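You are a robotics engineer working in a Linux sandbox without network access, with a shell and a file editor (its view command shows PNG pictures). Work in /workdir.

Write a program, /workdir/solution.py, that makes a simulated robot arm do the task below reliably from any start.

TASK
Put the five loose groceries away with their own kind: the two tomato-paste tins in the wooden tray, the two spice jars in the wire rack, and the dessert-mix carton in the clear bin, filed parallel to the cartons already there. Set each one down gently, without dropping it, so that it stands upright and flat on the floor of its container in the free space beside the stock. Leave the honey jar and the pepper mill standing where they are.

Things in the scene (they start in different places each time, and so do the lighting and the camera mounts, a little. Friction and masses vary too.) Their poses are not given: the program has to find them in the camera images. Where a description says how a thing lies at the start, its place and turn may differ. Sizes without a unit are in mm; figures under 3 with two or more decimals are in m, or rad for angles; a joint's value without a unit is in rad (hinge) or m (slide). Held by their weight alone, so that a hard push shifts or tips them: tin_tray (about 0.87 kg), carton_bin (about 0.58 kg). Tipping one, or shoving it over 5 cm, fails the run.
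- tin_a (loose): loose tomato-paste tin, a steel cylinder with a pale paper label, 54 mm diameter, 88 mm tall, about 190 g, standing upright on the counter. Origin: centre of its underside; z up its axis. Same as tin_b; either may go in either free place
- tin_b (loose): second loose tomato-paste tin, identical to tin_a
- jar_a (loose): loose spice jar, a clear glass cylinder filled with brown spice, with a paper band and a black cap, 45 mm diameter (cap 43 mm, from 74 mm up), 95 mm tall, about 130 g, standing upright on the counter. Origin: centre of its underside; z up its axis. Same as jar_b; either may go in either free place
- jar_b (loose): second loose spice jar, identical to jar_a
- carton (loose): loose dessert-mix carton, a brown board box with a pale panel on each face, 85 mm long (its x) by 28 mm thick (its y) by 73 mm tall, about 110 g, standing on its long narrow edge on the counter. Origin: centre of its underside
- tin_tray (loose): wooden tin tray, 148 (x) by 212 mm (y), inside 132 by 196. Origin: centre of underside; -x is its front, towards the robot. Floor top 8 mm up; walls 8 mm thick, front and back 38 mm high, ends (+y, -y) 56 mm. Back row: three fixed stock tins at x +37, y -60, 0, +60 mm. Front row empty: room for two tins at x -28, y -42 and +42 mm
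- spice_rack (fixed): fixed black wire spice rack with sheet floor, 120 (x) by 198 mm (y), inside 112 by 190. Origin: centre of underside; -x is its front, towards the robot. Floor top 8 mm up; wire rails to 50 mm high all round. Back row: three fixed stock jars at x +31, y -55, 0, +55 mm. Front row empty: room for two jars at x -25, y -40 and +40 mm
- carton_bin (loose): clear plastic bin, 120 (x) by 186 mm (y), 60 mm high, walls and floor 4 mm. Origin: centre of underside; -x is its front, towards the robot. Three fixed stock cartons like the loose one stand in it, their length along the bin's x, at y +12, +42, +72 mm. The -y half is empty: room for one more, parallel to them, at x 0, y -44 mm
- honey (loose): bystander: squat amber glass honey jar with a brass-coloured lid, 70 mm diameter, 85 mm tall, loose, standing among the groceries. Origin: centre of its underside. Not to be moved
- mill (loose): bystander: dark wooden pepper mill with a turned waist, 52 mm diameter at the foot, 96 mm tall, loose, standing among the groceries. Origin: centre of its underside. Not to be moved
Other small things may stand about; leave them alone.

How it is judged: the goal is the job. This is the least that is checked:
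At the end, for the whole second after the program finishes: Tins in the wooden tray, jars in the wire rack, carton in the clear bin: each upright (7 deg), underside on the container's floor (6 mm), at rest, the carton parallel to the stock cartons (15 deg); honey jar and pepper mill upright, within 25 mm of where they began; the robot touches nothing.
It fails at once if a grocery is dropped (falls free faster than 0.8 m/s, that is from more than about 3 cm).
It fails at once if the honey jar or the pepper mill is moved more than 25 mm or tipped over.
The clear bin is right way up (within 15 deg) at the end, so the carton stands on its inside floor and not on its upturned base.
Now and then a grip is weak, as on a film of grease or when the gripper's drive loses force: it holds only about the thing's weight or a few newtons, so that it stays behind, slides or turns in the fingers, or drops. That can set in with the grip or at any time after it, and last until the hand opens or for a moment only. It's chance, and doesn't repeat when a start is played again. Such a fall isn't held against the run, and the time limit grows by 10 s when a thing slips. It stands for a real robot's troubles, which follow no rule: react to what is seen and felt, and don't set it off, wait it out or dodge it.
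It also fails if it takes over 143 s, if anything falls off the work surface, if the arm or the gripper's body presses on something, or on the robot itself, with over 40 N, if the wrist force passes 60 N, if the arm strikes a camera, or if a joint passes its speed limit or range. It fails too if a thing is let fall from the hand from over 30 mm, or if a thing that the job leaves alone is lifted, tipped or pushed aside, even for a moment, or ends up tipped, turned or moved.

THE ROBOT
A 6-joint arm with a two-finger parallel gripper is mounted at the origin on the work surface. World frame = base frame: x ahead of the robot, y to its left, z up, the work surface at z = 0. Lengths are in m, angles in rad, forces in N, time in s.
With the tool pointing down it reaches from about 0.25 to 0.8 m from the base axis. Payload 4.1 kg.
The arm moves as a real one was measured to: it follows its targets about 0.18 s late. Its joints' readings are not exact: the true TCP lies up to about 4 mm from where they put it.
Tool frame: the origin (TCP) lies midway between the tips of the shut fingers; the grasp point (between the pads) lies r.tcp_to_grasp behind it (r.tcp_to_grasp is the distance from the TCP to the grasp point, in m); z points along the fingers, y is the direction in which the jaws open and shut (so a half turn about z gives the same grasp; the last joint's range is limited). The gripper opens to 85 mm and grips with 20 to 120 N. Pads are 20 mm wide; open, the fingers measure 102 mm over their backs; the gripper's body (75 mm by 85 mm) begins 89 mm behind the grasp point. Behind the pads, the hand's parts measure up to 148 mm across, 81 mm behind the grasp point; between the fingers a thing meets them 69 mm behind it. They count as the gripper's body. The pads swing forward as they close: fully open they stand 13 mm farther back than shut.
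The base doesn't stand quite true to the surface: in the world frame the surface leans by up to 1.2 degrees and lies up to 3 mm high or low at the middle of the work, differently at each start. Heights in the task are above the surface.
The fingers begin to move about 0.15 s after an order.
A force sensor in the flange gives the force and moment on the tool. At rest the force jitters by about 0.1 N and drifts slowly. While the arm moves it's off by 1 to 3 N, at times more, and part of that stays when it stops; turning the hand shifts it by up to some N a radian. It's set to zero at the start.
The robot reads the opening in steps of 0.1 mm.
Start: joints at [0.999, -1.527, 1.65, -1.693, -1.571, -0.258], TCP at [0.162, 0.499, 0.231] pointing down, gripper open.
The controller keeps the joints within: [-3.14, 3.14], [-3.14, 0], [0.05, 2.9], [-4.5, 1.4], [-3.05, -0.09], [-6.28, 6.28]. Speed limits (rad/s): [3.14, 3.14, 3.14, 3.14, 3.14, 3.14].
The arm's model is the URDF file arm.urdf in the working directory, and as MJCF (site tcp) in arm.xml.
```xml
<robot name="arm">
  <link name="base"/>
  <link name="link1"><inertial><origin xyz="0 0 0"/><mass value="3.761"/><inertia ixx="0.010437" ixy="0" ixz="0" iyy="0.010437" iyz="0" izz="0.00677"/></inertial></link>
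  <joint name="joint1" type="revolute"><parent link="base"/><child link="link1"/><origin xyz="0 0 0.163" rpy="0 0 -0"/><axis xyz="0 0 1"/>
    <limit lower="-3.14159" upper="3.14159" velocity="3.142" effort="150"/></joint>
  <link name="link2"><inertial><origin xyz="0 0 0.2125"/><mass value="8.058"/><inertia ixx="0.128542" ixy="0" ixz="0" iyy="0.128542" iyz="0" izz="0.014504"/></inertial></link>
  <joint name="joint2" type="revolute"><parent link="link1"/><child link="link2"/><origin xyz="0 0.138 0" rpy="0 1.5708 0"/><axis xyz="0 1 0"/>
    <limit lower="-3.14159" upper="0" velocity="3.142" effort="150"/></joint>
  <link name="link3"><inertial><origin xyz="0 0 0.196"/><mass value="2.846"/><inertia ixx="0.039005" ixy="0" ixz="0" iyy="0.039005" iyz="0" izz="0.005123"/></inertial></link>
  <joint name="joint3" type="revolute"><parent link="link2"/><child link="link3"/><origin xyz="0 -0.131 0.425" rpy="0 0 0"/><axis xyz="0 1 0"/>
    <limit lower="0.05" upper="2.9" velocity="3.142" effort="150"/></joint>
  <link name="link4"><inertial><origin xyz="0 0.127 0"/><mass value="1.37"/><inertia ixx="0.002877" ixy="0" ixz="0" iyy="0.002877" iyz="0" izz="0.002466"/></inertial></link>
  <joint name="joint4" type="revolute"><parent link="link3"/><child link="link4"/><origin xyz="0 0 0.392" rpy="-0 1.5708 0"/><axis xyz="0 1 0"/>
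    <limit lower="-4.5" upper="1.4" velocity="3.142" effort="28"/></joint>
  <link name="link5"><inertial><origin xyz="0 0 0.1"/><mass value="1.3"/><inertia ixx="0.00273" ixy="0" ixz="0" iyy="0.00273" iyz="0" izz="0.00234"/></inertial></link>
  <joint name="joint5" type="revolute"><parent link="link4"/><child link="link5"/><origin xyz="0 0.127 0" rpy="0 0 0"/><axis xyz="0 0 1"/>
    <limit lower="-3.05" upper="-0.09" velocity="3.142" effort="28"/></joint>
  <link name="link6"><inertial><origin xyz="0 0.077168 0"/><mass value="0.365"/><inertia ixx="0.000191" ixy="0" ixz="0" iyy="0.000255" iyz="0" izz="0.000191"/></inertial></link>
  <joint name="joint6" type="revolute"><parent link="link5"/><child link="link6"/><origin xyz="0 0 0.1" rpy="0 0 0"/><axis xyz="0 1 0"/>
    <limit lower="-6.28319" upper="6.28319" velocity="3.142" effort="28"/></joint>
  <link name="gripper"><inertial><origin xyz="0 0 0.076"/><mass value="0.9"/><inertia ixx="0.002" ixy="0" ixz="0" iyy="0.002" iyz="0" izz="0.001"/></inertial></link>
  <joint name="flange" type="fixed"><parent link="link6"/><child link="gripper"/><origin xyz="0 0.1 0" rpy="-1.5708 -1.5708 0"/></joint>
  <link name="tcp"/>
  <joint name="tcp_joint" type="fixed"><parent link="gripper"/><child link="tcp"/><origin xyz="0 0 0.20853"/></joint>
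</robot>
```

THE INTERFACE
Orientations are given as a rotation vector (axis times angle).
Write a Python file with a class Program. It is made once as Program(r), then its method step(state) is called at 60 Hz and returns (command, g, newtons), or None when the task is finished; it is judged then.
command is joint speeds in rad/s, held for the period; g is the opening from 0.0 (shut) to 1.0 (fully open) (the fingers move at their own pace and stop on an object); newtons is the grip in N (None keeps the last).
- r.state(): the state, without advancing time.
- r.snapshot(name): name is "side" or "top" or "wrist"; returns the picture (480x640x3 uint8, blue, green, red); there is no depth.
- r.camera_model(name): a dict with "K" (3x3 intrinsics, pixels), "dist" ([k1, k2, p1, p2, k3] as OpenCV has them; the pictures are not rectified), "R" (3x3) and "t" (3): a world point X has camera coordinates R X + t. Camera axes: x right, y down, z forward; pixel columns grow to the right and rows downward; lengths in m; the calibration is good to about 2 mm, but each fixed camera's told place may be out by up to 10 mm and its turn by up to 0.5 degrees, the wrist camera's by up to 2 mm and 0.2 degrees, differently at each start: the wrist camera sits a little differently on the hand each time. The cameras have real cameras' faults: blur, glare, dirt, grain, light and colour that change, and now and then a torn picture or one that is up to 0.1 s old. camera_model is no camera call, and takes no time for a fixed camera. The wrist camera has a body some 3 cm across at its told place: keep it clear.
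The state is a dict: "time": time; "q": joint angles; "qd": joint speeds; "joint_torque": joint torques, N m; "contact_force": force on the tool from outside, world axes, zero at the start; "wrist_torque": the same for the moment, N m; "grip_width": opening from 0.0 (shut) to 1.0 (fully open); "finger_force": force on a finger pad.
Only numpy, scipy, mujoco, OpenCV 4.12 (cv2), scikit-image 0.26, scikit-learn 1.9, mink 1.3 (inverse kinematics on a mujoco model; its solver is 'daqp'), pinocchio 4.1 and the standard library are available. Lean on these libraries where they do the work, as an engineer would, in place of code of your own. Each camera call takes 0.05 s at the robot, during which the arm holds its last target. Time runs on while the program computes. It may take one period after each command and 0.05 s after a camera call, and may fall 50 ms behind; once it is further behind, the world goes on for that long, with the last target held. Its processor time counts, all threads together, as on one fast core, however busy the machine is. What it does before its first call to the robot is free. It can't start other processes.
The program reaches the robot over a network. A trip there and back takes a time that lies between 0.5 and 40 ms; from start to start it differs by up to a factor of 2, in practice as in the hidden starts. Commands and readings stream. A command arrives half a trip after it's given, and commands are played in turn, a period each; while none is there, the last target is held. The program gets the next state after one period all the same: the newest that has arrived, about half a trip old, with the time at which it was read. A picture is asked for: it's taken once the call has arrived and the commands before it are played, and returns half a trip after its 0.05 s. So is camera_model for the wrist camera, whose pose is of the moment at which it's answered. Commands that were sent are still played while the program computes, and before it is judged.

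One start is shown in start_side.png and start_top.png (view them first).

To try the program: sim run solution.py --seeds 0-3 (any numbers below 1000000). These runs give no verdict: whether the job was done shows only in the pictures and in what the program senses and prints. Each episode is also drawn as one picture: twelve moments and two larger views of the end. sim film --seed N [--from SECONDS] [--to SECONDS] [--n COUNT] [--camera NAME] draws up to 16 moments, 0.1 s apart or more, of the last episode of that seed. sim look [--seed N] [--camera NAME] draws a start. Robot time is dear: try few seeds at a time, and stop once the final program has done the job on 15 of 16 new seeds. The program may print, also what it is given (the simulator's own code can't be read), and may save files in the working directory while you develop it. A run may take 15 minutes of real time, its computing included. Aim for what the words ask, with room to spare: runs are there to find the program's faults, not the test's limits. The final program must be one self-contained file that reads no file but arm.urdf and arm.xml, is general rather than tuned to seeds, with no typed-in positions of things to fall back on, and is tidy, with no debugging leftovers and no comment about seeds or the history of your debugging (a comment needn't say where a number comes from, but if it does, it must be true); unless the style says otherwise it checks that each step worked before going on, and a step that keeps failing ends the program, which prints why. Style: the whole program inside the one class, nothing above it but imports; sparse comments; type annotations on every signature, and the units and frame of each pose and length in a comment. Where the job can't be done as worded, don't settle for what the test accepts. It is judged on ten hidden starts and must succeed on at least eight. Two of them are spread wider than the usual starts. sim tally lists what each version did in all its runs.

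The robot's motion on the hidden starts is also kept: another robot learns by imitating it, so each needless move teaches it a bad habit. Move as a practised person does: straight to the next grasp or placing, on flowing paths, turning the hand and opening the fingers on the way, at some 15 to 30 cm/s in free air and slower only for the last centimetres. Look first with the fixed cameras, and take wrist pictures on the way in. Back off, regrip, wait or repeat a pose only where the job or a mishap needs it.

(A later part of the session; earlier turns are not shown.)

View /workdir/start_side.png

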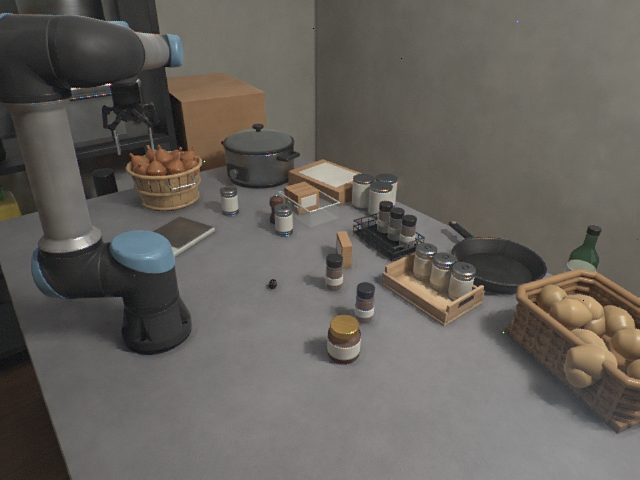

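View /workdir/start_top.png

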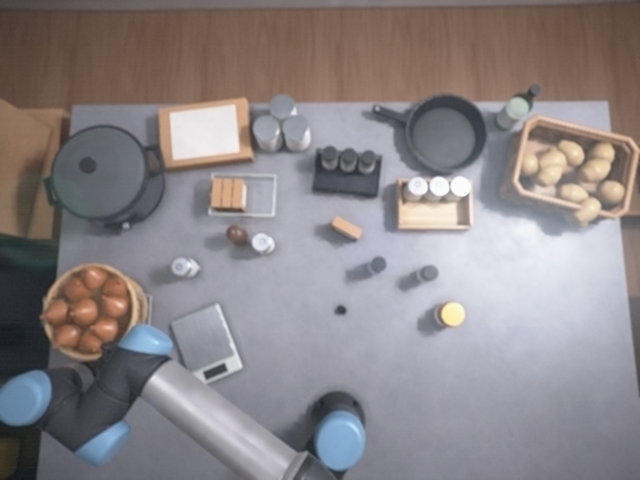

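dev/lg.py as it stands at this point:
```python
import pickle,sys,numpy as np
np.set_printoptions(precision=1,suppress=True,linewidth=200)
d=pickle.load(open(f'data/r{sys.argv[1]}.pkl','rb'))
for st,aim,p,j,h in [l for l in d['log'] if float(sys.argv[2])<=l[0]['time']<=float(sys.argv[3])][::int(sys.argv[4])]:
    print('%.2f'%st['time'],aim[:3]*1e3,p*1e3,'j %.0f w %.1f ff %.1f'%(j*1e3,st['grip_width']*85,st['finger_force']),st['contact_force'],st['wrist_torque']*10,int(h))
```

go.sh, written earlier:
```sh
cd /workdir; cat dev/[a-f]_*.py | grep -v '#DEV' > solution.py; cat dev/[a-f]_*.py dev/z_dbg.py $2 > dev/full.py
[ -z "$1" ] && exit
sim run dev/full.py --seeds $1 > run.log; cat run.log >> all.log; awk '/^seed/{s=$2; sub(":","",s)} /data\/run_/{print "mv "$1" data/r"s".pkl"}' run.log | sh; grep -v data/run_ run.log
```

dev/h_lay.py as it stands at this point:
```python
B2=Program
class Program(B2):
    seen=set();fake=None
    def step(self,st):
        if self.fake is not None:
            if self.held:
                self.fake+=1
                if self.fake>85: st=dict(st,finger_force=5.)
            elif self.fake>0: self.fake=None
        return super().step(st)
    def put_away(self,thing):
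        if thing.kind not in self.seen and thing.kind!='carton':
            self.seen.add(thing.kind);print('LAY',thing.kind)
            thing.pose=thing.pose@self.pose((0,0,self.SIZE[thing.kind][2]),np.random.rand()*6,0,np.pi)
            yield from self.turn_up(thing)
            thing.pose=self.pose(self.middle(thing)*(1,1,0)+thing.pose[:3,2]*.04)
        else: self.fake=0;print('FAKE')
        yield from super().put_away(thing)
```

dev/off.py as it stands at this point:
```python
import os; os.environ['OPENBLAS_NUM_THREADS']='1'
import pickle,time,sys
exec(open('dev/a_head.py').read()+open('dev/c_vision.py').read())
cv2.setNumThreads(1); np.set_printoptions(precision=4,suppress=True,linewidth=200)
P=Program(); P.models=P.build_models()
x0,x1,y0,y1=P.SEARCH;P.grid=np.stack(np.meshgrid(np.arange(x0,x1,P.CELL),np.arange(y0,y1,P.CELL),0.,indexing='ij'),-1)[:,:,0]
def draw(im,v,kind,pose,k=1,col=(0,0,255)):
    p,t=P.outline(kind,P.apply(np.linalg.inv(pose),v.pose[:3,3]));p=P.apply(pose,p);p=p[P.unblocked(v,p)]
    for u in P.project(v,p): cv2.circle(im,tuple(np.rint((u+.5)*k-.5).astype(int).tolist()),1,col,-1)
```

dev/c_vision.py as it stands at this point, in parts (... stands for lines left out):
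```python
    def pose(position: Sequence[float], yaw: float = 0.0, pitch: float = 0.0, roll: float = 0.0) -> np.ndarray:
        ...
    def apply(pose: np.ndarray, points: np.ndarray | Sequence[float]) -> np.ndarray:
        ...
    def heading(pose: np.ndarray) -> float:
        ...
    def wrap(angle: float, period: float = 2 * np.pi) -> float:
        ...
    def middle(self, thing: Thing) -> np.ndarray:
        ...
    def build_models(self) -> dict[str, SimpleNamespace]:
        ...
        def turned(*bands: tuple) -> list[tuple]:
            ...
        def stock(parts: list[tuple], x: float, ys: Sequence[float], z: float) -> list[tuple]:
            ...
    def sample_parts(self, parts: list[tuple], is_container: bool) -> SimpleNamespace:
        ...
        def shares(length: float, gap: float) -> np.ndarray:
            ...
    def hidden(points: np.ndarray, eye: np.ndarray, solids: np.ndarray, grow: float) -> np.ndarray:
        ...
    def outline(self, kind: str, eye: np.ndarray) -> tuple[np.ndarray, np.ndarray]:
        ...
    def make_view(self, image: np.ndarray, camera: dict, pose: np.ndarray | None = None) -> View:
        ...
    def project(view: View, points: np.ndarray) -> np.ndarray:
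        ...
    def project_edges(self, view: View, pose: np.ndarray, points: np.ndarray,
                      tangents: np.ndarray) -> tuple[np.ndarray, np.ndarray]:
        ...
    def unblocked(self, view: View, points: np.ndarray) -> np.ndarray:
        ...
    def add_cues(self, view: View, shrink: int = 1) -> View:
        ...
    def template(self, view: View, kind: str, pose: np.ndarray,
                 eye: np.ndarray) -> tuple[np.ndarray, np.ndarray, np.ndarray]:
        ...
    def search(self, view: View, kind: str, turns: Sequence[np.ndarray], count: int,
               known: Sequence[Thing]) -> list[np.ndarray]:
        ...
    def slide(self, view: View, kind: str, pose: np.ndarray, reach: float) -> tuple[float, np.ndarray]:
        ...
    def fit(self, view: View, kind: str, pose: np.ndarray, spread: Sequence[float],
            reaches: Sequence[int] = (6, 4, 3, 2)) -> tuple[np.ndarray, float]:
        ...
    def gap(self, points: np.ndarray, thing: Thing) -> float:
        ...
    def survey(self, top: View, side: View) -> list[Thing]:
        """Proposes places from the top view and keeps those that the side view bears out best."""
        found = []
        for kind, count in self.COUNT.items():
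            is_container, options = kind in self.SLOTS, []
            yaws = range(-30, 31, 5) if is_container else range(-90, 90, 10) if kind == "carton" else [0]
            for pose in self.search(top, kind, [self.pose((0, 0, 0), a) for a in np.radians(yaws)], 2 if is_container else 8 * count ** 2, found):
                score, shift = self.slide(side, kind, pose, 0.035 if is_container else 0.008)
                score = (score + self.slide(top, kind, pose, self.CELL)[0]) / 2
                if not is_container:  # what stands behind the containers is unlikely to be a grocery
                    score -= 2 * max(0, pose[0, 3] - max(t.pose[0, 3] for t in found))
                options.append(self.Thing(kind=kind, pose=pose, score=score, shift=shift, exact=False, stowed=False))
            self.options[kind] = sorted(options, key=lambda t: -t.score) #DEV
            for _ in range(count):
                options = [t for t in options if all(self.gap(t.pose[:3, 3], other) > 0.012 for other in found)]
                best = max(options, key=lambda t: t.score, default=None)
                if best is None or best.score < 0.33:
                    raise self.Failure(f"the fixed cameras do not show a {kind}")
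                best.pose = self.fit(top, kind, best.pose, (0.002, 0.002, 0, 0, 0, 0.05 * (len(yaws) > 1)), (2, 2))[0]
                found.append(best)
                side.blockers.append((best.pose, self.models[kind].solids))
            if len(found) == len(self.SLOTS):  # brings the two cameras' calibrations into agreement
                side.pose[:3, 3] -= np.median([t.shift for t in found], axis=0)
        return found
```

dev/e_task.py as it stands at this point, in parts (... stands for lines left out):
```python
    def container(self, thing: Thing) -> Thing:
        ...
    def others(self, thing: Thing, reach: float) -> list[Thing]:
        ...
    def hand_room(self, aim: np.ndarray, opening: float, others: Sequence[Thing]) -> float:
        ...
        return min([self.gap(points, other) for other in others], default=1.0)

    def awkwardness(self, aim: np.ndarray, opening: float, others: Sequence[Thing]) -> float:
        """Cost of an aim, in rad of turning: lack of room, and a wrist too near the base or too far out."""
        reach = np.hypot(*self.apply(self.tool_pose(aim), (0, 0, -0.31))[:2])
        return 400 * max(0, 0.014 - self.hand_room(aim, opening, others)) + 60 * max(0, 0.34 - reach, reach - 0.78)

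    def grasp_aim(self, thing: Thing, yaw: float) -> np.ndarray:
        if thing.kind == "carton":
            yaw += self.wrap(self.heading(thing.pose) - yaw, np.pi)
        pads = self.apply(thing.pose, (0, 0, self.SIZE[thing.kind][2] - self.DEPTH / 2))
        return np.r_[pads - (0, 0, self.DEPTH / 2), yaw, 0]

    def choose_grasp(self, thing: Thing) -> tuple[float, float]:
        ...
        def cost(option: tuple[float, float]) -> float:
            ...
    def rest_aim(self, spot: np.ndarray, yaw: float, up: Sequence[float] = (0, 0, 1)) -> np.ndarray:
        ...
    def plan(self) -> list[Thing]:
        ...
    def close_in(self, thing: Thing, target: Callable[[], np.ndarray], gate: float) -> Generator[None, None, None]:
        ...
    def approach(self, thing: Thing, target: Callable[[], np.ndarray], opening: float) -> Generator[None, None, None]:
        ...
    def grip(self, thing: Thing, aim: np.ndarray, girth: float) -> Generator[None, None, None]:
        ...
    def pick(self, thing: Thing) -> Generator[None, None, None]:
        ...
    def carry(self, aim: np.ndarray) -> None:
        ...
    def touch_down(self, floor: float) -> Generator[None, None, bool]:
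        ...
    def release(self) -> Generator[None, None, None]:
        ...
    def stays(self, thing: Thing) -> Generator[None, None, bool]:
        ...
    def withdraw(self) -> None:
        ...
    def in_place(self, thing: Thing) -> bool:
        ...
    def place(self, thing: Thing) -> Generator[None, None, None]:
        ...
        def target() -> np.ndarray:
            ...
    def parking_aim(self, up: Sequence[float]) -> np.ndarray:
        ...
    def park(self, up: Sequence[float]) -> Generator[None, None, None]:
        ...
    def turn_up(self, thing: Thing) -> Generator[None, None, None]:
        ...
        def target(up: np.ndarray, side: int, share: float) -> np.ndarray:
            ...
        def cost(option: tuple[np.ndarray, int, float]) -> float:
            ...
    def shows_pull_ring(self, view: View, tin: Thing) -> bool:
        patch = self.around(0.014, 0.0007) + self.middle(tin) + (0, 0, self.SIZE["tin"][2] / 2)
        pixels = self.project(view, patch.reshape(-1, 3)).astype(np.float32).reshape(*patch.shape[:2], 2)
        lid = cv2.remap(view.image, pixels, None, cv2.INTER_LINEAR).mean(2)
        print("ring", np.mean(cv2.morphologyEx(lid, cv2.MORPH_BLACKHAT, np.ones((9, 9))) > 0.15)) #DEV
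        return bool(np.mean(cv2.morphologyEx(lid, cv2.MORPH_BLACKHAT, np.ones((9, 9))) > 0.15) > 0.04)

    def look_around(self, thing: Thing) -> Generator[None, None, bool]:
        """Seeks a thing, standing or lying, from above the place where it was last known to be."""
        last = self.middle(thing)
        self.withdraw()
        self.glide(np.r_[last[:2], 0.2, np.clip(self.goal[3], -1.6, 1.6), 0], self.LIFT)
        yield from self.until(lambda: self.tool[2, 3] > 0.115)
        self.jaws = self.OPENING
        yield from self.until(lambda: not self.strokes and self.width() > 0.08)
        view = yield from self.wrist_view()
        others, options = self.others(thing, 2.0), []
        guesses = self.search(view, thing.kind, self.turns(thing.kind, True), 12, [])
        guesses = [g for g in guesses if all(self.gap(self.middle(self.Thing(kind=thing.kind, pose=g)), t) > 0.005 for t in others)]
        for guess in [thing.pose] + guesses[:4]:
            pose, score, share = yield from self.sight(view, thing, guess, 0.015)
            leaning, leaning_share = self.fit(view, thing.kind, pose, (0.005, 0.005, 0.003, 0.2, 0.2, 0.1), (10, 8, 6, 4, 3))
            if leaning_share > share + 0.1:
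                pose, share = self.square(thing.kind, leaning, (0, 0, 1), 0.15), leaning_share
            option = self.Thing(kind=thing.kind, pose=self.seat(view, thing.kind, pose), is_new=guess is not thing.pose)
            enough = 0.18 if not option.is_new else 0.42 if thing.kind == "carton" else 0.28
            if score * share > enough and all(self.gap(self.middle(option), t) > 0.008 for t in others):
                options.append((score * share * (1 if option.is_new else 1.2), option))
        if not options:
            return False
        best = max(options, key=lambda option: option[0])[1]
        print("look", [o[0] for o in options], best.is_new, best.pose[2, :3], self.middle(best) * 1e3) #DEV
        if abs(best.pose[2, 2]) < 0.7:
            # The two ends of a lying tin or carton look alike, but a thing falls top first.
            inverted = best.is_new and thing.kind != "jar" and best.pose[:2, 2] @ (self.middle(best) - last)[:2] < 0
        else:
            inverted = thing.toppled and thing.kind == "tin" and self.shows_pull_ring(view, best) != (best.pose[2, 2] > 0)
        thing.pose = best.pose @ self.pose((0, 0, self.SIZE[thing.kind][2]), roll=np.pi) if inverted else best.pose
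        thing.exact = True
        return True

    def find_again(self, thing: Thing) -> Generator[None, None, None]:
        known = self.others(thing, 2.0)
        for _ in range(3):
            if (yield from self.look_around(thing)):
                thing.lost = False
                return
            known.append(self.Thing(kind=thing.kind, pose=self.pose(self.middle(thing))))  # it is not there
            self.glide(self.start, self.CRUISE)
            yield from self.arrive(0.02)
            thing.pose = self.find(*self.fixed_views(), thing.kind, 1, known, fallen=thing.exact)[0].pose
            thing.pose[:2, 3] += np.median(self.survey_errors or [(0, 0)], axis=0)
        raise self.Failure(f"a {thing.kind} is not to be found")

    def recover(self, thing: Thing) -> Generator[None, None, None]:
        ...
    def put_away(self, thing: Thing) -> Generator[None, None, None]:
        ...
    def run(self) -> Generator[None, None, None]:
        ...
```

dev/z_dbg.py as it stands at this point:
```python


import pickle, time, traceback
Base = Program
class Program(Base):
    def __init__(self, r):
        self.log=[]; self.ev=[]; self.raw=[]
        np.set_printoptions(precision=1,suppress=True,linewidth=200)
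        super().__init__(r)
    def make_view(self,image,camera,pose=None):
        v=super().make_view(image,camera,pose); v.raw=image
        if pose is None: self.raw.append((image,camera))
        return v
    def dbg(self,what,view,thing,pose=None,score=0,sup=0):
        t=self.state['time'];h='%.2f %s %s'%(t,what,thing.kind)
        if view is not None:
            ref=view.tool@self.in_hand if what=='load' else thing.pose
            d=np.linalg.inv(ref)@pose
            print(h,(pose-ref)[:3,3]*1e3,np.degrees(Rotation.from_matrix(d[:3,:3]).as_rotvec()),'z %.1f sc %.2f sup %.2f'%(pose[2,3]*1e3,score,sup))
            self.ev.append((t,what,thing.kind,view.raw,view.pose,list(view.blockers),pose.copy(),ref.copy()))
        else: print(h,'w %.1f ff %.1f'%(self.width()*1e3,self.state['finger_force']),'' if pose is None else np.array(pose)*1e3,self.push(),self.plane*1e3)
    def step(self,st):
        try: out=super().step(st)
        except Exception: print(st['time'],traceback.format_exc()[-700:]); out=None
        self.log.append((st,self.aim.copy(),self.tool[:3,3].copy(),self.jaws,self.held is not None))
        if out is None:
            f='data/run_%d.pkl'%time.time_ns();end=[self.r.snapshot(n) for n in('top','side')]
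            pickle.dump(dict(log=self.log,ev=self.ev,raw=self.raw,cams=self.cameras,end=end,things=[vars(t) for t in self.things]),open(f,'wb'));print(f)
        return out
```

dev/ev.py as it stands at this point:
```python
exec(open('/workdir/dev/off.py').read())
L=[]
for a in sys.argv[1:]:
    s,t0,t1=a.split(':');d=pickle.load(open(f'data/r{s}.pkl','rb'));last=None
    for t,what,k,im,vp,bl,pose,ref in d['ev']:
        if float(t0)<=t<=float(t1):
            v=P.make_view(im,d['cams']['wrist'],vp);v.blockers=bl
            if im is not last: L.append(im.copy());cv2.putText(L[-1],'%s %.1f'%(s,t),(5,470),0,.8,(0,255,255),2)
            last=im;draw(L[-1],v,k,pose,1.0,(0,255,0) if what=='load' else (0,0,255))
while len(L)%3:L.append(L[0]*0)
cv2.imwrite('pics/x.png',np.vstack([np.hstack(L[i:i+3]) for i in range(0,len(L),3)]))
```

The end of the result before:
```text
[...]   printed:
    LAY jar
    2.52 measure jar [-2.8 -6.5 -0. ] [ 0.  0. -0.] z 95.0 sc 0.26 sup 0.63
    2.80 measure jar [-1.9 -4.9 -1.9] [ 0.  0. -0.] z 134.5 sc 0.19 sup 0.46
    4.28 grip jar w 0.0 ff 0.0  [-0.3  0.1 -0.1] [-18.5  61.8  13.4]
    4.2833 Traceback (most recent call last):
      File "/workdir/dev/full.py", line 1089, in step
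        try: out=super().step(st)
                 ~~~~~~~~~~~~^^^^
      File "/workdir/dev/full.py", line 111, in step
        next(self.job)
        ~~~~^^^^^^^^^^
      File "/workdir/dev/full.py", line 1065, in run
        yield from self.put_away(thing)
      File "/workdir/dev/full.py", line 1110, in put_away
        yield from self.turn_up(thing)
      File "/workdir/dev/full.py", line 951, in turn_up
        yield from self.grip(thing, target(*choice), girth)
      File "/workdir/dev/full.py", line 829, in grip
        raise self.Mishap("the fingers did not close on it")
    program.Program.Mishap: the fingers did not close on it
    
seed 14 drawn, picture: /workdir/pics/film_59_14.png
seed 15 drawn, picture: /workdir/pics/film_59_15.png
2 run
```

```bash
cd /workdir; python3 - <<'E'
exec(open('/workdir/dev/ed.py').read())
ed('h_lay.py',("            thing.pose=thing.pose@","        else: self.fake"),'''            yield from self.approach(thing,lambda:self.grasp_aim(thing,0),.08);self.withdraw()
            oth=self.others(thing,.3)
            aim=min([np.r_[self.middle(thing)+(0,0,.005),y,p] for y in np.radians(range(-90,90,20)) for p in(-.78,.78)],key=lambda a:self.awkwardness(a,.08,oth)+np.random.rand())
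            try:
                self.glide(aim+(0,0,.11,0,0),.2);yield from self.grip(thing,aim,self.SIZE[thing.kind][1])
                w=np.array([np.cos(aim[3]),np.sin(aim[3]),0])*np.sign(aim[4])
                yield from self.park(w@(self.tool@self.in_hand)[:3,:3])
                thing.pose=self.pose(self.middle(thing)*(1,1,0)+thing.pose[:3,2]*.04);thing.lost=True
            except self.Mishap: yield from self.recover(thing)
''')
E
sh dev/go.sh 14-15 dev/h_lay.py | grep -v " load \|measure [rbt][air][cna][k y]" 
```

```text
seed 14: ran (30.74 s, 1.94 s of it while the program computed)
  peaks (forces smoothed over 0.04 s; joint_speed as a share of its limit): {'wrist_N': 5.95, 'joint_speed': 0.35}
  printed:
    LAY tin
    6.45 grip tin w 51.1 ff 26.7  [-0.5  0.1  2.9] [-0.  -1.3 -0.3]
    12.03 touch tin w 51.1 ff 26.9 1.3337382798143325 [-0.7 -0.4  3. ] [-0.  -1.3 -0.3]
    Stopped: a tin is not to be found.
seed 15: ran (84.64 s, 1.76 s of it while the program computed)
  peaks (forces smoothed over 0.04 s; joint_speed as a share of its limit): {'wrist_N': 32.02, 'joint_speed': 0.51}
  printed:
    LAY jar
    2.48 measure jar [-2.8 -6.8 -1.3] [0. 0. 0.] z -1.3 sc 0.74 sup 0.63
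    2.76 measure jar [-0.5  1.3  1.6] [0. 0. 0.] z 1.0 sc 0.73 sup 0.73
    6.72 grip jar w 42.1 ff 24.3  [0.1 4.  1. ] [ 0.3 -0.8 -0.2]
    jar: the hand met something
    9.33 measure jar [ 1.   0.6 -0.3] [ 0.  0. -0.] z -0.9 sc 0.91 sup 0.68
    9.37 measure jar [1.  0.6 0. ] [ 0.  0. 70.] z -0.5 sc 0.86 sup 0.75
    9.40 measure jar [170.7 170.7   0.4] [ 0.  0. 70.] z -0.2 sc 0.28 sup 0.26
    9.43 measure jar [-172.1   23.7    0.7] [ 0.  0. 70.] z 0.1 sc 0.00 sup 0.04
    9.47 measure jar [  -7.3 -130.9    0. ] [ 0.  0. 70.] z -0.5 sc 0.25 sup 0.27
    look [0.7436473403658185, 0.6422941535711288] False [0. 0. 1.] [377.  417.6  46.9]
    10.63 measure jar [-1.4 -1.5  1.2] [ 0.  0. -0.] z 0.7 sc 0.82 sup 0.80
    12.02 grip jar w 43.2 ff 25.2  [-0.2 -0.4  5.2] [ 0.3 -0.8 -0.2]
    16.28 touch jar w 43.2 ff 26.3 -3.732422766046288 [-0.8 -0.3  5.9] [ 1.9 -0.8  0.4]
    16.59 measure jar [1.2 0.6 0.4] [0. 0. 0.] z 9.0 sc 0.46 sup 0.74
    LAY tin
    22.36 grip tin w 50.7 ff 25.6  [-0.2  0.   4.3] [-3.2  5.3  0.6]
    26.82 touch tin w 50.6 ff 27.2 -1.2836295580803334 [ 0.2 -1.1  6.9] [-3.2  5.3  0.6]
    look [0.43095703478212705] True [0. 1. 0.] [ 398.3 -152.4   27.8]
    39.84 grip tin w 51.6 ff 25.3  [-0.7 -1.1  7.8] [-3.2  5.3  0.6]
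    45.02 touch tin w 51.4 ff 26.8 -2.432932330426185 [-0.6 -0.2  2.9] [-3.2  5.3  0.6]
    look [0.545862295588509, 0.46456061469184023] False [-0.  0.  1.] [ 399.9 -163.9   44. ]
    ring 0.06067816775728733
    50.43 grip tin w 52.6 ff 24.5  [-1.3  0.   9.6] [-3.2  5.3  0.6]
    54.18 touch tin w 52.5 ff 27.8 4.393946891386793 [ 0.3 -1.1  5.9] [-1.   8.9  1.2]
    FAKE
    56.05 measure jar [ 0.3 -6.3 -1.3] [0. 0. 0.] z 0.5 sc 0.73 sup 0.64
    56.18 measure jar [-0.2 -0.7 -1.3] [0. 0. 0.] z 0.4 sc 0.71 sup 0.80
    57.37 grip jar w 43.1 ff 25.2  [-0.7  0.2  5.7] [ 4.7 15.1 -0.3]
    60.25 touch jar w 43.0 ff 5.0 -0.030313142295498863 [-0.4  0.5  4.8] [ 5.1 15.  -0.1]
    60.56 measure jar [-0.5  0.9 -3. ] [ 0. -0.  0.] z 6.1 sc 0.43 sup 0.82
    FAKE
    62.38 measure carton [ 0.8 -4.6  0.3] [ 0.   0.  -2.8] z -1.6 sc 0.76 sup 0.77
    63.77 grip carton w 27.1 ff 25.3  [-0.3  0.3  2.4] [ 5.1 15.  -0. ]
    carton: the grip is weak
       at 65.25
    67.25 touch carton w 27.1 ff 5.0 0.34218630887878143 [-2.   1.   4.7] [ 5.1 15.  -0. ]
    67.56 measure carton [ 0.5 -1.2 -1.1] [-0.   0.   0.6] z -3.9 sc 0.69 sup 0.69
    68.06 grip carton w 27.1 ff 24.6  [-1.2  1.6  7.2] [ 5.1 15.  -0. ]
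    71.05 touch carton w 27.1 ff 25.3 0.6711823314710513 [-1.7  0.6  4.2] [ 4.4 14.   0.6]
    71.36 measure carton [ 0.6  0.5 -1.4] [-0.   0.  -0.4] z -2.0 sc 0.77 sup 0.82
    FAKE
    74.04 grip tin w 52.7 ff 25.0  [-0.9  1.3  7.9] [ 4.6 13.7  0.6]
    tin: the grip is weak
       at 75.525
    77.08 touch tin w 52.6 ff 5.0 0.48655901517087596 [-0.3 -0.1  3. ] [ 4.6 13.7  0.6]
    77.88 grip tin w 52.7 ff 24.3  [-2.2 -1.3  9.7] [ 4.6 13.7  0.6]
    82.01 touch tin w 52.6 ff 27.2 3.537906076191914 [-0.1 -0.5  3.3] [ 4.6 13.2  0.2]
seed 14 drawn, picture: /workdir/pics/film_61_14.png
seed 15 drawn, picture: /workdir/pics/film_61_15.png
2 run
```

```bash
cd /workdir; grep -n "measure tin" run.log | head -34; python3 dev/lg.py 15 6.3 7.6 4; python3 dev/ev.py 14:13:31 15:28:49
```

View /workdir/pics/x.png

View /workdir/pics/film_61_14.png

```text
5:    2.97 measure tin [ 2.8 -4.8 -1.9] [0. 0. 0.] z -1.9 sc 0.54 sup 0.78
6:    3.27 measure tin [-0.4  0.8  3.1] [0. 0. 0.] z 2.2 sc 0.68 sup 0.79
9:    15.21 measure tin [14.5 11.5  0.9] [0. 0. 0.] z 0.9 sc 0.26 sup 0.35
10:    15.24 measure tin [23.3  6.   0.1] [0. 0. 0.] z 0.1 sc 0.31 sup 0.40
11:    15.28 measure tin [-215.3   74.8    0.8] [0. 0. 0.] z 0.8 sc 0.14 sup 0.11
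12:    15.31 measure tin [146.5  53.3  -0.3] [0. 0. 0.] z -0.3 sc 0.19 sup 0.09
13:    15.34 measure tin [277.5 141.9   0.6] [0. 0. 0.] z 0.6 sc 0.10 sup 0.23
14:    19.81 measure tin [ 2.7 12.2 -0.4] [0.  1.8 0. ] z 26.6 sc 0.28 sup 0.17
15:    19.84 measure tin [207.3 -98.  -27.3] [-58.5 -83.9 -83.9] z -0.3 sc 0.17 sup 0.10
16:    19.88 measure tin [-39.6  27.1 -27.4] [-58.5 -83.9 -83.9] z -0.4 sc 0.44 sup 0.34
17:    19.91 measure tin [  3.5 -84.4 -27.5] [-58.5 -83.9 -83.9] z -0.5 sc 0.21 sup 0.17
18:    19.94 measure tin [  88.  -111.8  -27.1] [-58.5 -83.9 -83.9] z -0.1 sc 0.11 sup 0.00
19:    25.57 measure tin [-12.5  -9.8   0.1] [0. 5. 0.] z 27.1 sc 0.34 sup 0.33
20:    25.61 measure tin [86.6 29.8 -0. ] [  0.  -81.4  -0. ] z 27.0 sc 0.40 sup 0.34
21:    25.64 measure tin [-15.4  -5.5  -0.3] [  -0.  -178.5   -0. ] z 26.7 sc 0.39 sup 0.37
22:    25.68 measure tin [  80.  -293.6  -27. ] [-90.   0.   0.] z 0.0 sc 0.00 sup 0.00
23:    25.71 measure tin [-58.8  55.9   0.1] [-0.  92.3  0. ] z 27.1 sc 0.30 sup 0.27
51:    18.35 measure tin [ 6.3  6.9 -0.2] [0. 0. 0.] z -0.1 sc 0.65 sup 0.69
52:    18.54 measure tin [-1.8 -2.1 -0.7] [0. 0. 0.] z -0.6 sc 0.72 sup 0.74
55:    29.31 measure tin [ 1.8 14.4 -0.2] [0. 0. 0.] z -0.2 sc 0.33 sup 0.32
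56:    29.34 measure tin [54.9 52.5 27.2] [ 68.7 -70.2 -70.2] z 27.2 sc 0.39 sup 0.36
57:    29.38 measure tin [-143.4  176.4   -0.1] [0. 0. 0.] z -0.1 sc 0.15 sup 0.00
58:    29.41 measure tin [-33.8 193.7   0. ] [0. 0. 0.] z 0.0 sc 0.00 sup 0.00
59:    29.44 measure tin [43.9 -8.9 27.2] [69.2 69.4 69.4] z 27.2 sc 0.34 sup 0.27
60:    36.82 measure tin [-3.5 -5.5  1.2] [ 0.  -1.8 -0. ] z 28.2 sc 0.38 sup 0.33
61:    36.85 measure tin [-42.9 -47.   -2.4] [ -0.  -90.5  -0. ] z 24.6 sc 0.58 sup 0.74
62:    36.88 measure tin [ -50.7 -130.7  -27.3] [-69.4  69.1  69.1] z -0.3 sc 0.27 sup 0.33
63:    36.92 measure tin [  -5.4 -135.9  -27.4] [-69.4  69.1  69.1] z -0.4 sc 0.23 sup 0.29
64:    36.95 measure tin [-252.1 -120.9  -27. ] [-69.4  69.1  69.1] z 0.0 sc 0.00 sup 0.00
66:    38.23 measure tin [ 0.9 -5.4 -1.5] [0.  0.8 0. ] z 26.3 sc 0.59 sup 0.65
69:    47.38 measure tin [ 0.1 -4.2 -1.6] [-0. -0.  0.] z -1.5 sc 0.50 sup 0.90
70:    47.41 measure tin [ 0.1 -4.2 -1.6] [   0.   -0. -180.] z -1.6 sc 0.52 sup 0.89
71:    47.44 measure tin [-178.9 -187.    -0.1] [   0.   -0. -180.] z 0.0 sc 0.00 sup 0.00
72:    47.48 measure tin [  52.9 -186.2   26.9] [90.  2.  2.] z 26.9 sc 0.29 sup 0.26
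6.31 [375.1 416.4  51.9] [375.9 417.   54.5] j 50 w 77.6 ff 0.0 [ -6.9 -11.2  35.1] [-19.2   1.9  -6.5] 0
6.38 [375.1 416.4  51.9] [376.  417.1  54.5] j 45 w 67.9 ff 0.0 [ -6.4 -11.1  33.9] [-18.4   1.7  -6.3] 0
6.44 [375.1 416.4  51.9] [376.  417.1  54.4] j 42 w 57.9 ff 0.0 [ -6.5 -10.9  33.6] [-18.3   1.7  -6.3] 0
6.51 [375.1 416.4  51.9] [376.  417.1  54.4] j 38 w 48.2 ff 0.0 [ -6.4 -10.9  33.5] [-18.3   1.7  -6.3] 0
6.58 [375.1 416.4  51.9] [376.  417.1  54.4] j 0 w 44.1 ff 4.1 [-6.1 -8.6 33.2] [-19.7  -0.4  -5.5] 0
6.64 [375.1 416.4  51.9] [376.1 417.1  54.6] j 0 w 42.1 ff 24.3 [-6.1 -4.3 33.8] [-31.4  -5.   -6.5] 0
6.71 [375.1 416.4  51.9] [376.1 417.1  54.6] j 0 w 42.1 ff 24.3 [-6.1 -5.1 34.5] [-31.5  -4.9  -6.6] 0
6.78 [375.1 416.4  52.2] [376.1 417.1  54.6] j 0 w 42.1 ff 24.3 [-6.1 -5.  34.3] [-31.7  -4.9  -6.6] 1
6.84 [375.1 416.4  54.1] [376.1 417.1  54.6] j 0 w 42.1 ff 24.3 [-5.  -4.  31.5] [-27.4  -5.5  -4.9] 1
6.91 [375.6 416.7  55.4] [376.  417.   54.9] j 58 w 42.1 ff 24.4 [ 0.5 -2.3 13.3] [-2.6 -6.9  3.5] 0
6.97 [376.  417.   54.9] [375.3 416.6  55.5] j 58 w 41.8 ff 25.5 [-1.2 -4.4  1.6] [14.7  4.5 -1. ] 0
7.04 [376.  417.   54.9] [375.4 416.6  55.5] j 58 w 41.8 ff 25.5 [-0.8 -4.5  1.7] [15.4  4.3 -0.5] 0
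7.11 [376.  417.   54.9] [375.6 416.8  55.2] j 58 w 46.6 ff 0.0 [-0.7 -4.4  2.8] [13.   3.6 -0.8] 0
7.17 [376.  417.   54.9] [375.8 416.9  55.1] j 58 w 56.5 ff 0.0 [-0.8 -5.2  4.4] [11.5  3.3 -0.8] 0
7.24 [376. 417.  55.] [375.9 417.   55.1] j 58 w 58.0 ff 0.0 [-1.  -5.3  4.9] [11.1  3.3 -1. ] 0
7.31 [376.  417.   56.4] [376.  417.   55.1] j 58 w 58.1 ff 0.0 [-1.1 -5.2  4.1] [11.6  3.3 -1. ] 0
7.38 [376.  417.   60.2] [375.9 417.   55.5] j 58 w 58.1 ff 0.0 [-0.7 -5.1  2.5] [13.4  3.6 -0.6] 0
7.44 [376.  417.   67.2] [375.9 416.9  57.6] j 58 w 58.1 ff 0.0 [-1.3 -4.1  1.8] [13.4  3.4 -0.5] 0
7.51 [376.  417.   77.3] [375.9 416.9  62.2] j 58 w 58.1 ff 0.0 [-1.2 -3.5  1.7] [13.4  3.3 -0.4] 0
7.58 [376. 417.  90.] [375.9 416.9  69.9] j 58 w 58.1 ff 0.0 [-1.4 -4.4  1.5] [13.5  3.6 -0.5] 0
```

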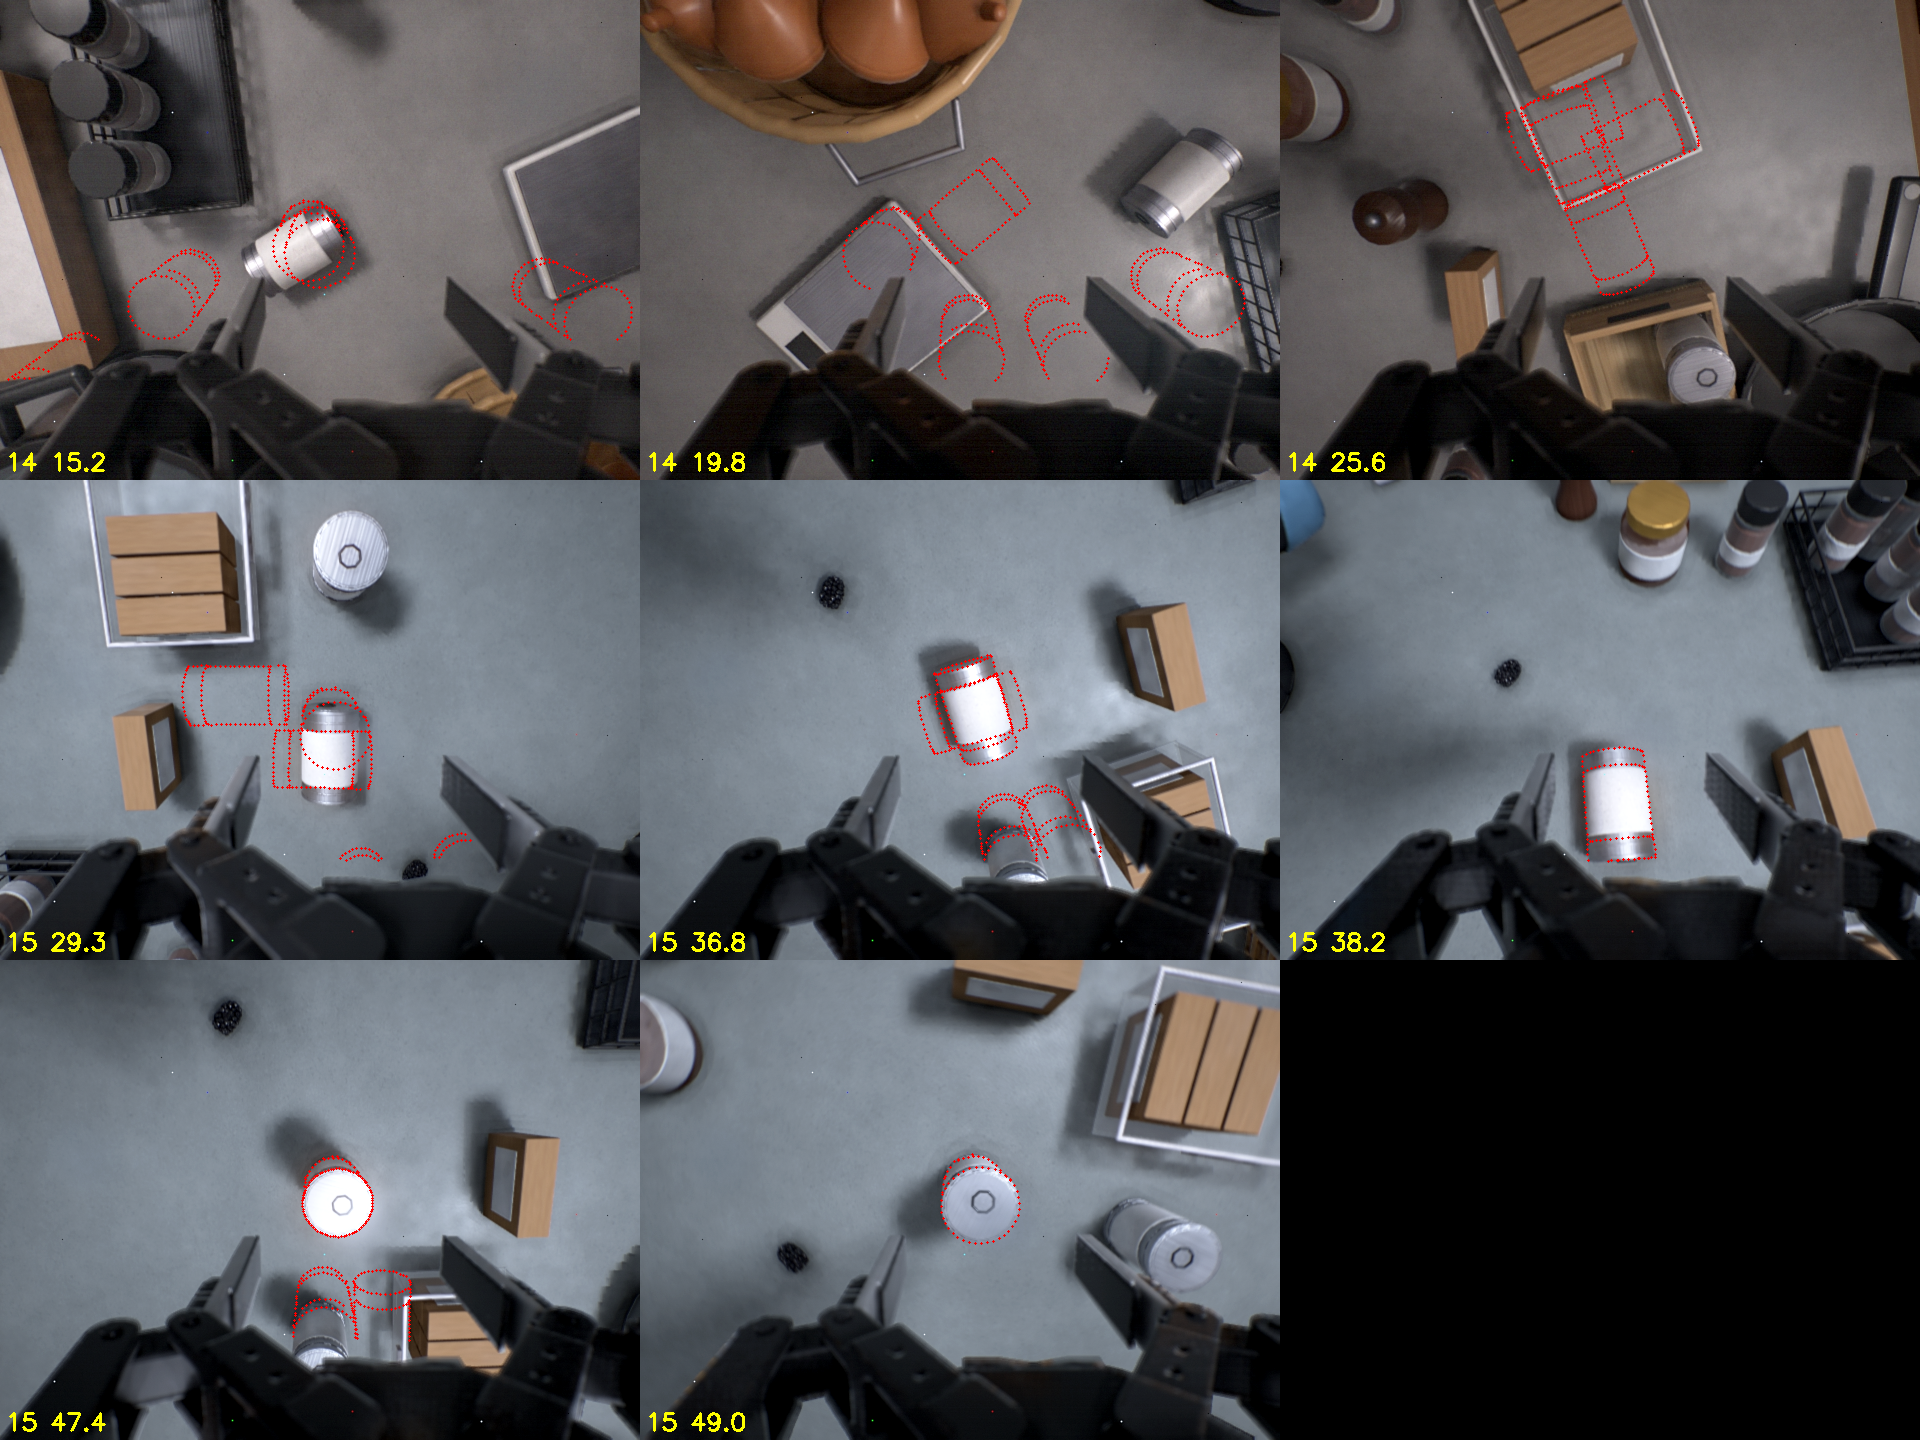

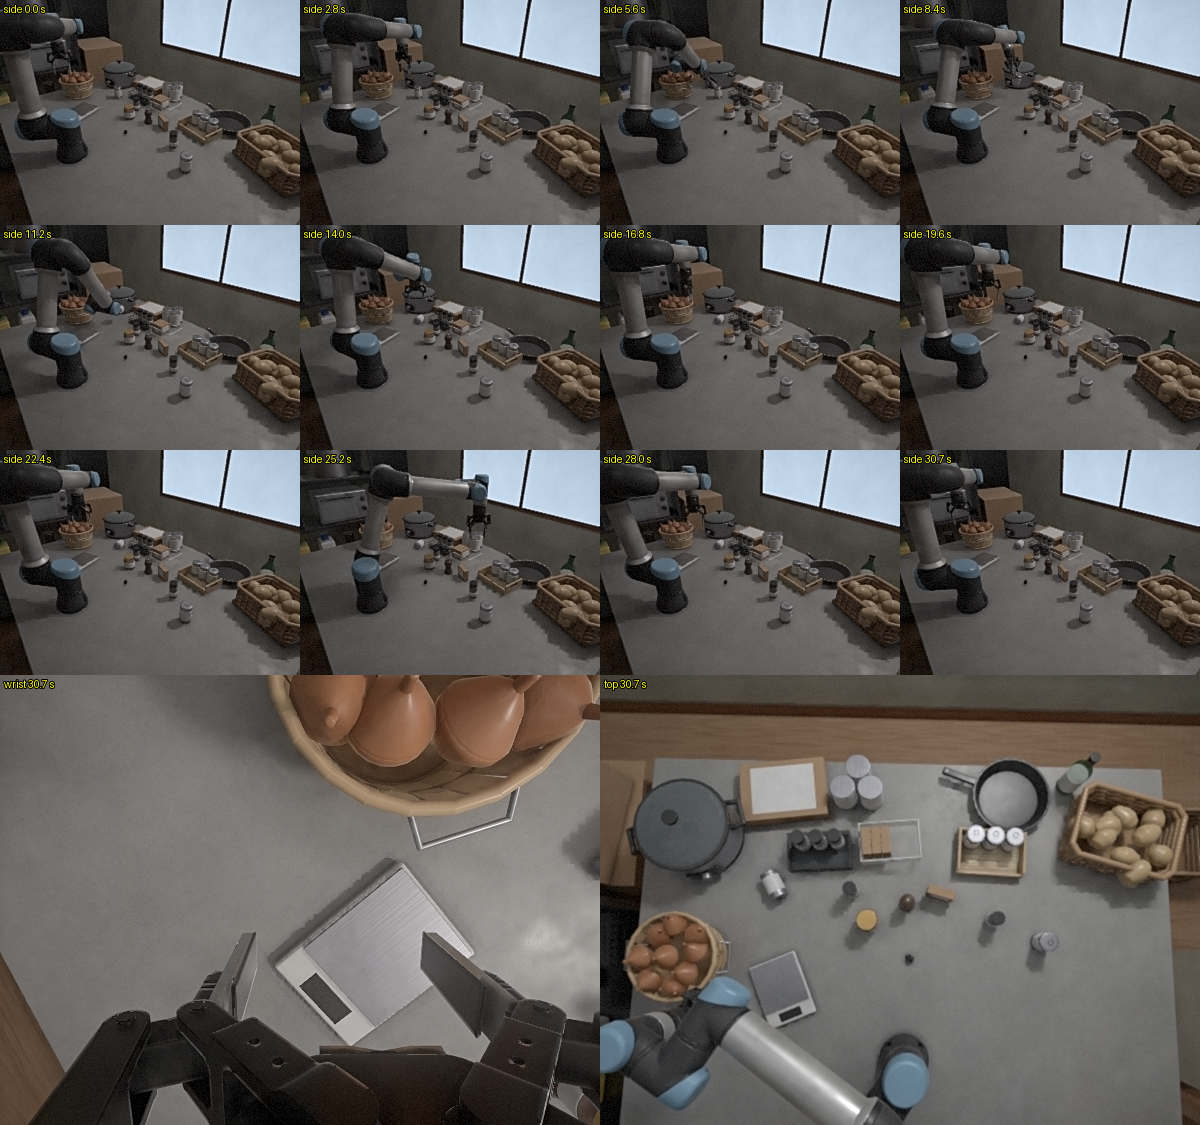

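```bash
cd /workdir; python3 - <<'E'
exec(open('/workdir/dev/ed.py').read())
ed('c_vision.py',("    def turns(","    def find("),'''    def turns(self, kind: str, lying: bool) -> list[np.ndarray]:
        """The ways in which a thing may stand, or else lie, at the origin."""
        if lying:
            _, width, height = self.SIZE[kind]
            on_side = self.pose((0, height / 2, width / 2), roll=np.pi / 2)
            return [self.pose((0, 0, 0), yaw) @ on_side for yaw in np.radians(range(0, 360 if kind == "jar" else 180, 9))]
        yaws = range(-30, 31, 5) if kind in self.SLOTS else range(-90, 90, 10) if kind == "carton" else [0]
        return [self.pose((0, 0, 0), yaw) for yaw in np.radians(yaws)]

''',"self.turns(kind, fallen), []","self.turns(kind, False), []",
"        for _ in range(count):","        if fallen:\n            poses += self.search(top, kind, self.turns(kind, True), 8, known)\n        for _ in range(count):")
ed('e_task.py',("        guesses = self.search(view","            pose, score, share = yield from self.sight(view, thing, guess"),'''        coarse, guesses = self.add_cues(self.View(**vars(view)), 4), [thing.pose]
        for lying in (False, True):
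            found = [self.Thing(kind=thing.kind, pose=pose)
                     for pose in self.search(coarse, thing.kind, self.turns(thing.kind, lying), 14, [])]
            guesses += [t.pose for t in found if self.unblocked(view, self.middle(t)[None])[0]
                        and all(self.gap(self.middle(t), other) > 0.005 for other in others)][:3]
        for guess in guesses:
''',"            known.append(self.Thing(kind=thing.kind, pose=self.pose(self.middle(thing))))  # it is not there\n","""            if not thing.exact:  # the fixed cameras mistook something for it
                known.append(self.Thing(kind=thing.kind, pose=thing.pose))
""",("        reach = np.hypot(*self.apply","    def grasp_aim"),'''        wrist = self.apply(self.tool_pose(aim), (0, 0, -0.31))[:2]
        places = np.array([t.pose[:2, 3] for t in self.things])
        outside = max(0, *(wrist - places.max(0)), places[:, 1].min() - wrist[1])  # where tall kitchenware stands
        return (400 * max(0, 0.014 - self.hand_room(aim, opening, others)) + 60 * outside * abs(aim[4])
                + 60 * max(0, 0.34 - np.hypot(*wrist), np.hypot(*wrist) - 0.78))

''',"> 0.15) > 0.04)","> 0.12) > 0.025)")
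ed('z_dbg.py',"            ref=view.tool","            ref=view.tool")
E
cat > dev/t11.py <<'E'
exec(open('/workdir/dev/off.py').read())
for s,ts in ((14,(15.21,19.81)),(15,(29.31,36.82,47.38)),(12,(8.78,22.72,47.71)),(13,(8.87,23.23,42.74))):
    d=pickle.load(open(f'data/r{s}.pkl','rb'))
    for t0 in ts:
        t,what,k,im,vp,bl,pose,ref=min(d['ev'],key=lambda e:abs(e[0]-t0))
        v=P.make_view(im,d['cams']['wrist'],vp);c=P.add_cues(P.View(**vars(v)),4);P.add_cues(v,2);v.blockers=bl[:1];o=''
        for ly in (0,1):
            for g in [g for g in P.search(c,k,P.turns(k,ly),14,[]) if P.unblocked(v,P.apply(g,[(0,0,.04)]))[0]][:3]:
                sh=P.around(.015,.0015);sc=P.match(v,k,g,sh);p,su=P.fit(v,k,P.pose(sh.reshape(-1,3)[sc.argmax()])@g,(.005,.005,.002,0,0,.08));o+=' %.2f/%.2f'%(sc.max()*su,P.match(v,k,p,sh).max()*su)
            o+=' |'
        print(s,t0,k,o)
d=pickle.load(open('data/r14.pkl','rb'));T=[P.Thing(**t) for t in d['things']];P.options={}
known=[t for t in T if t.kind!='tin' or not t.exact]
f=P.find(*[P.add_cues(P.make_view(*r)) for r in d['raw'][2:4]],'tin',1,known,True)[0];print(P.middle(f),f.pose[2],P.options)
E
python3 dev/t11.py
```

```text
14 15.21 tin  0.14/0.15 0.20/0.21 0.02/0.01 | 0.37/0.43 0.09/0.09 0.05/0.05 |
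14 19.81 tin  0.02/0.03 0.10/0.11 0.00/0.00 | 0.35/0.52 0.07/0.10 0.07/0.09 |
15 29.31 tin  0.79/0.77 0.03/0.03 0.01/0.00 | 0.35/0.37 0.13/0.12 0.09/0.09 |
15 36.82 tin  0.09/0.10 0.06/0.07 0.06/0.06 | 0.35/0.40 0.14/0.14 0.05/0.05 |
15 47.38 tin  0.46/0.47 0.08/0.07 0.05/0.04 | 0.04/0.04 0.08/0.09 0.09/0.10 |
12 8.78 tin  0.63/0.67 0.11/0.11 0.12/0.12 | 0.18/0.24 0.17/0.18 0.13/0.12 |
12 22.72 jar  0.68/0.63 0.20/0.18 0.10/0.11 | 0.16/0.19 0.27/0.31 0.09/0.09 |
12 47.71 carton  0.31/0.32 0.12/0.16 0.14/0.18 | 0.65/0.93 0.12/0.14 0.08/0.11 |
13 8.87 jar  0.74/0.75 0.11/0.11 0.03/0.03 | 0.08/0.07 0.13/0.13 0.13/0.13 |
13 23.23 tin  0.68/0.68 0.05/0.05 0.16/0.16 | 0.07/0.07 0.07/0.07 0.08/0.08 |
13 42.74 carton  0.17/0.20 0.25/0.27 0.22/0.23 | 0.60/0.75 0.21/0.21 0.16/0.17 |
[0.5057 0.42   0.027 ] [0.    1.    0.    0.027] {'tin': (np.float32(0.4736819), np.float32(0.24637692))}
```

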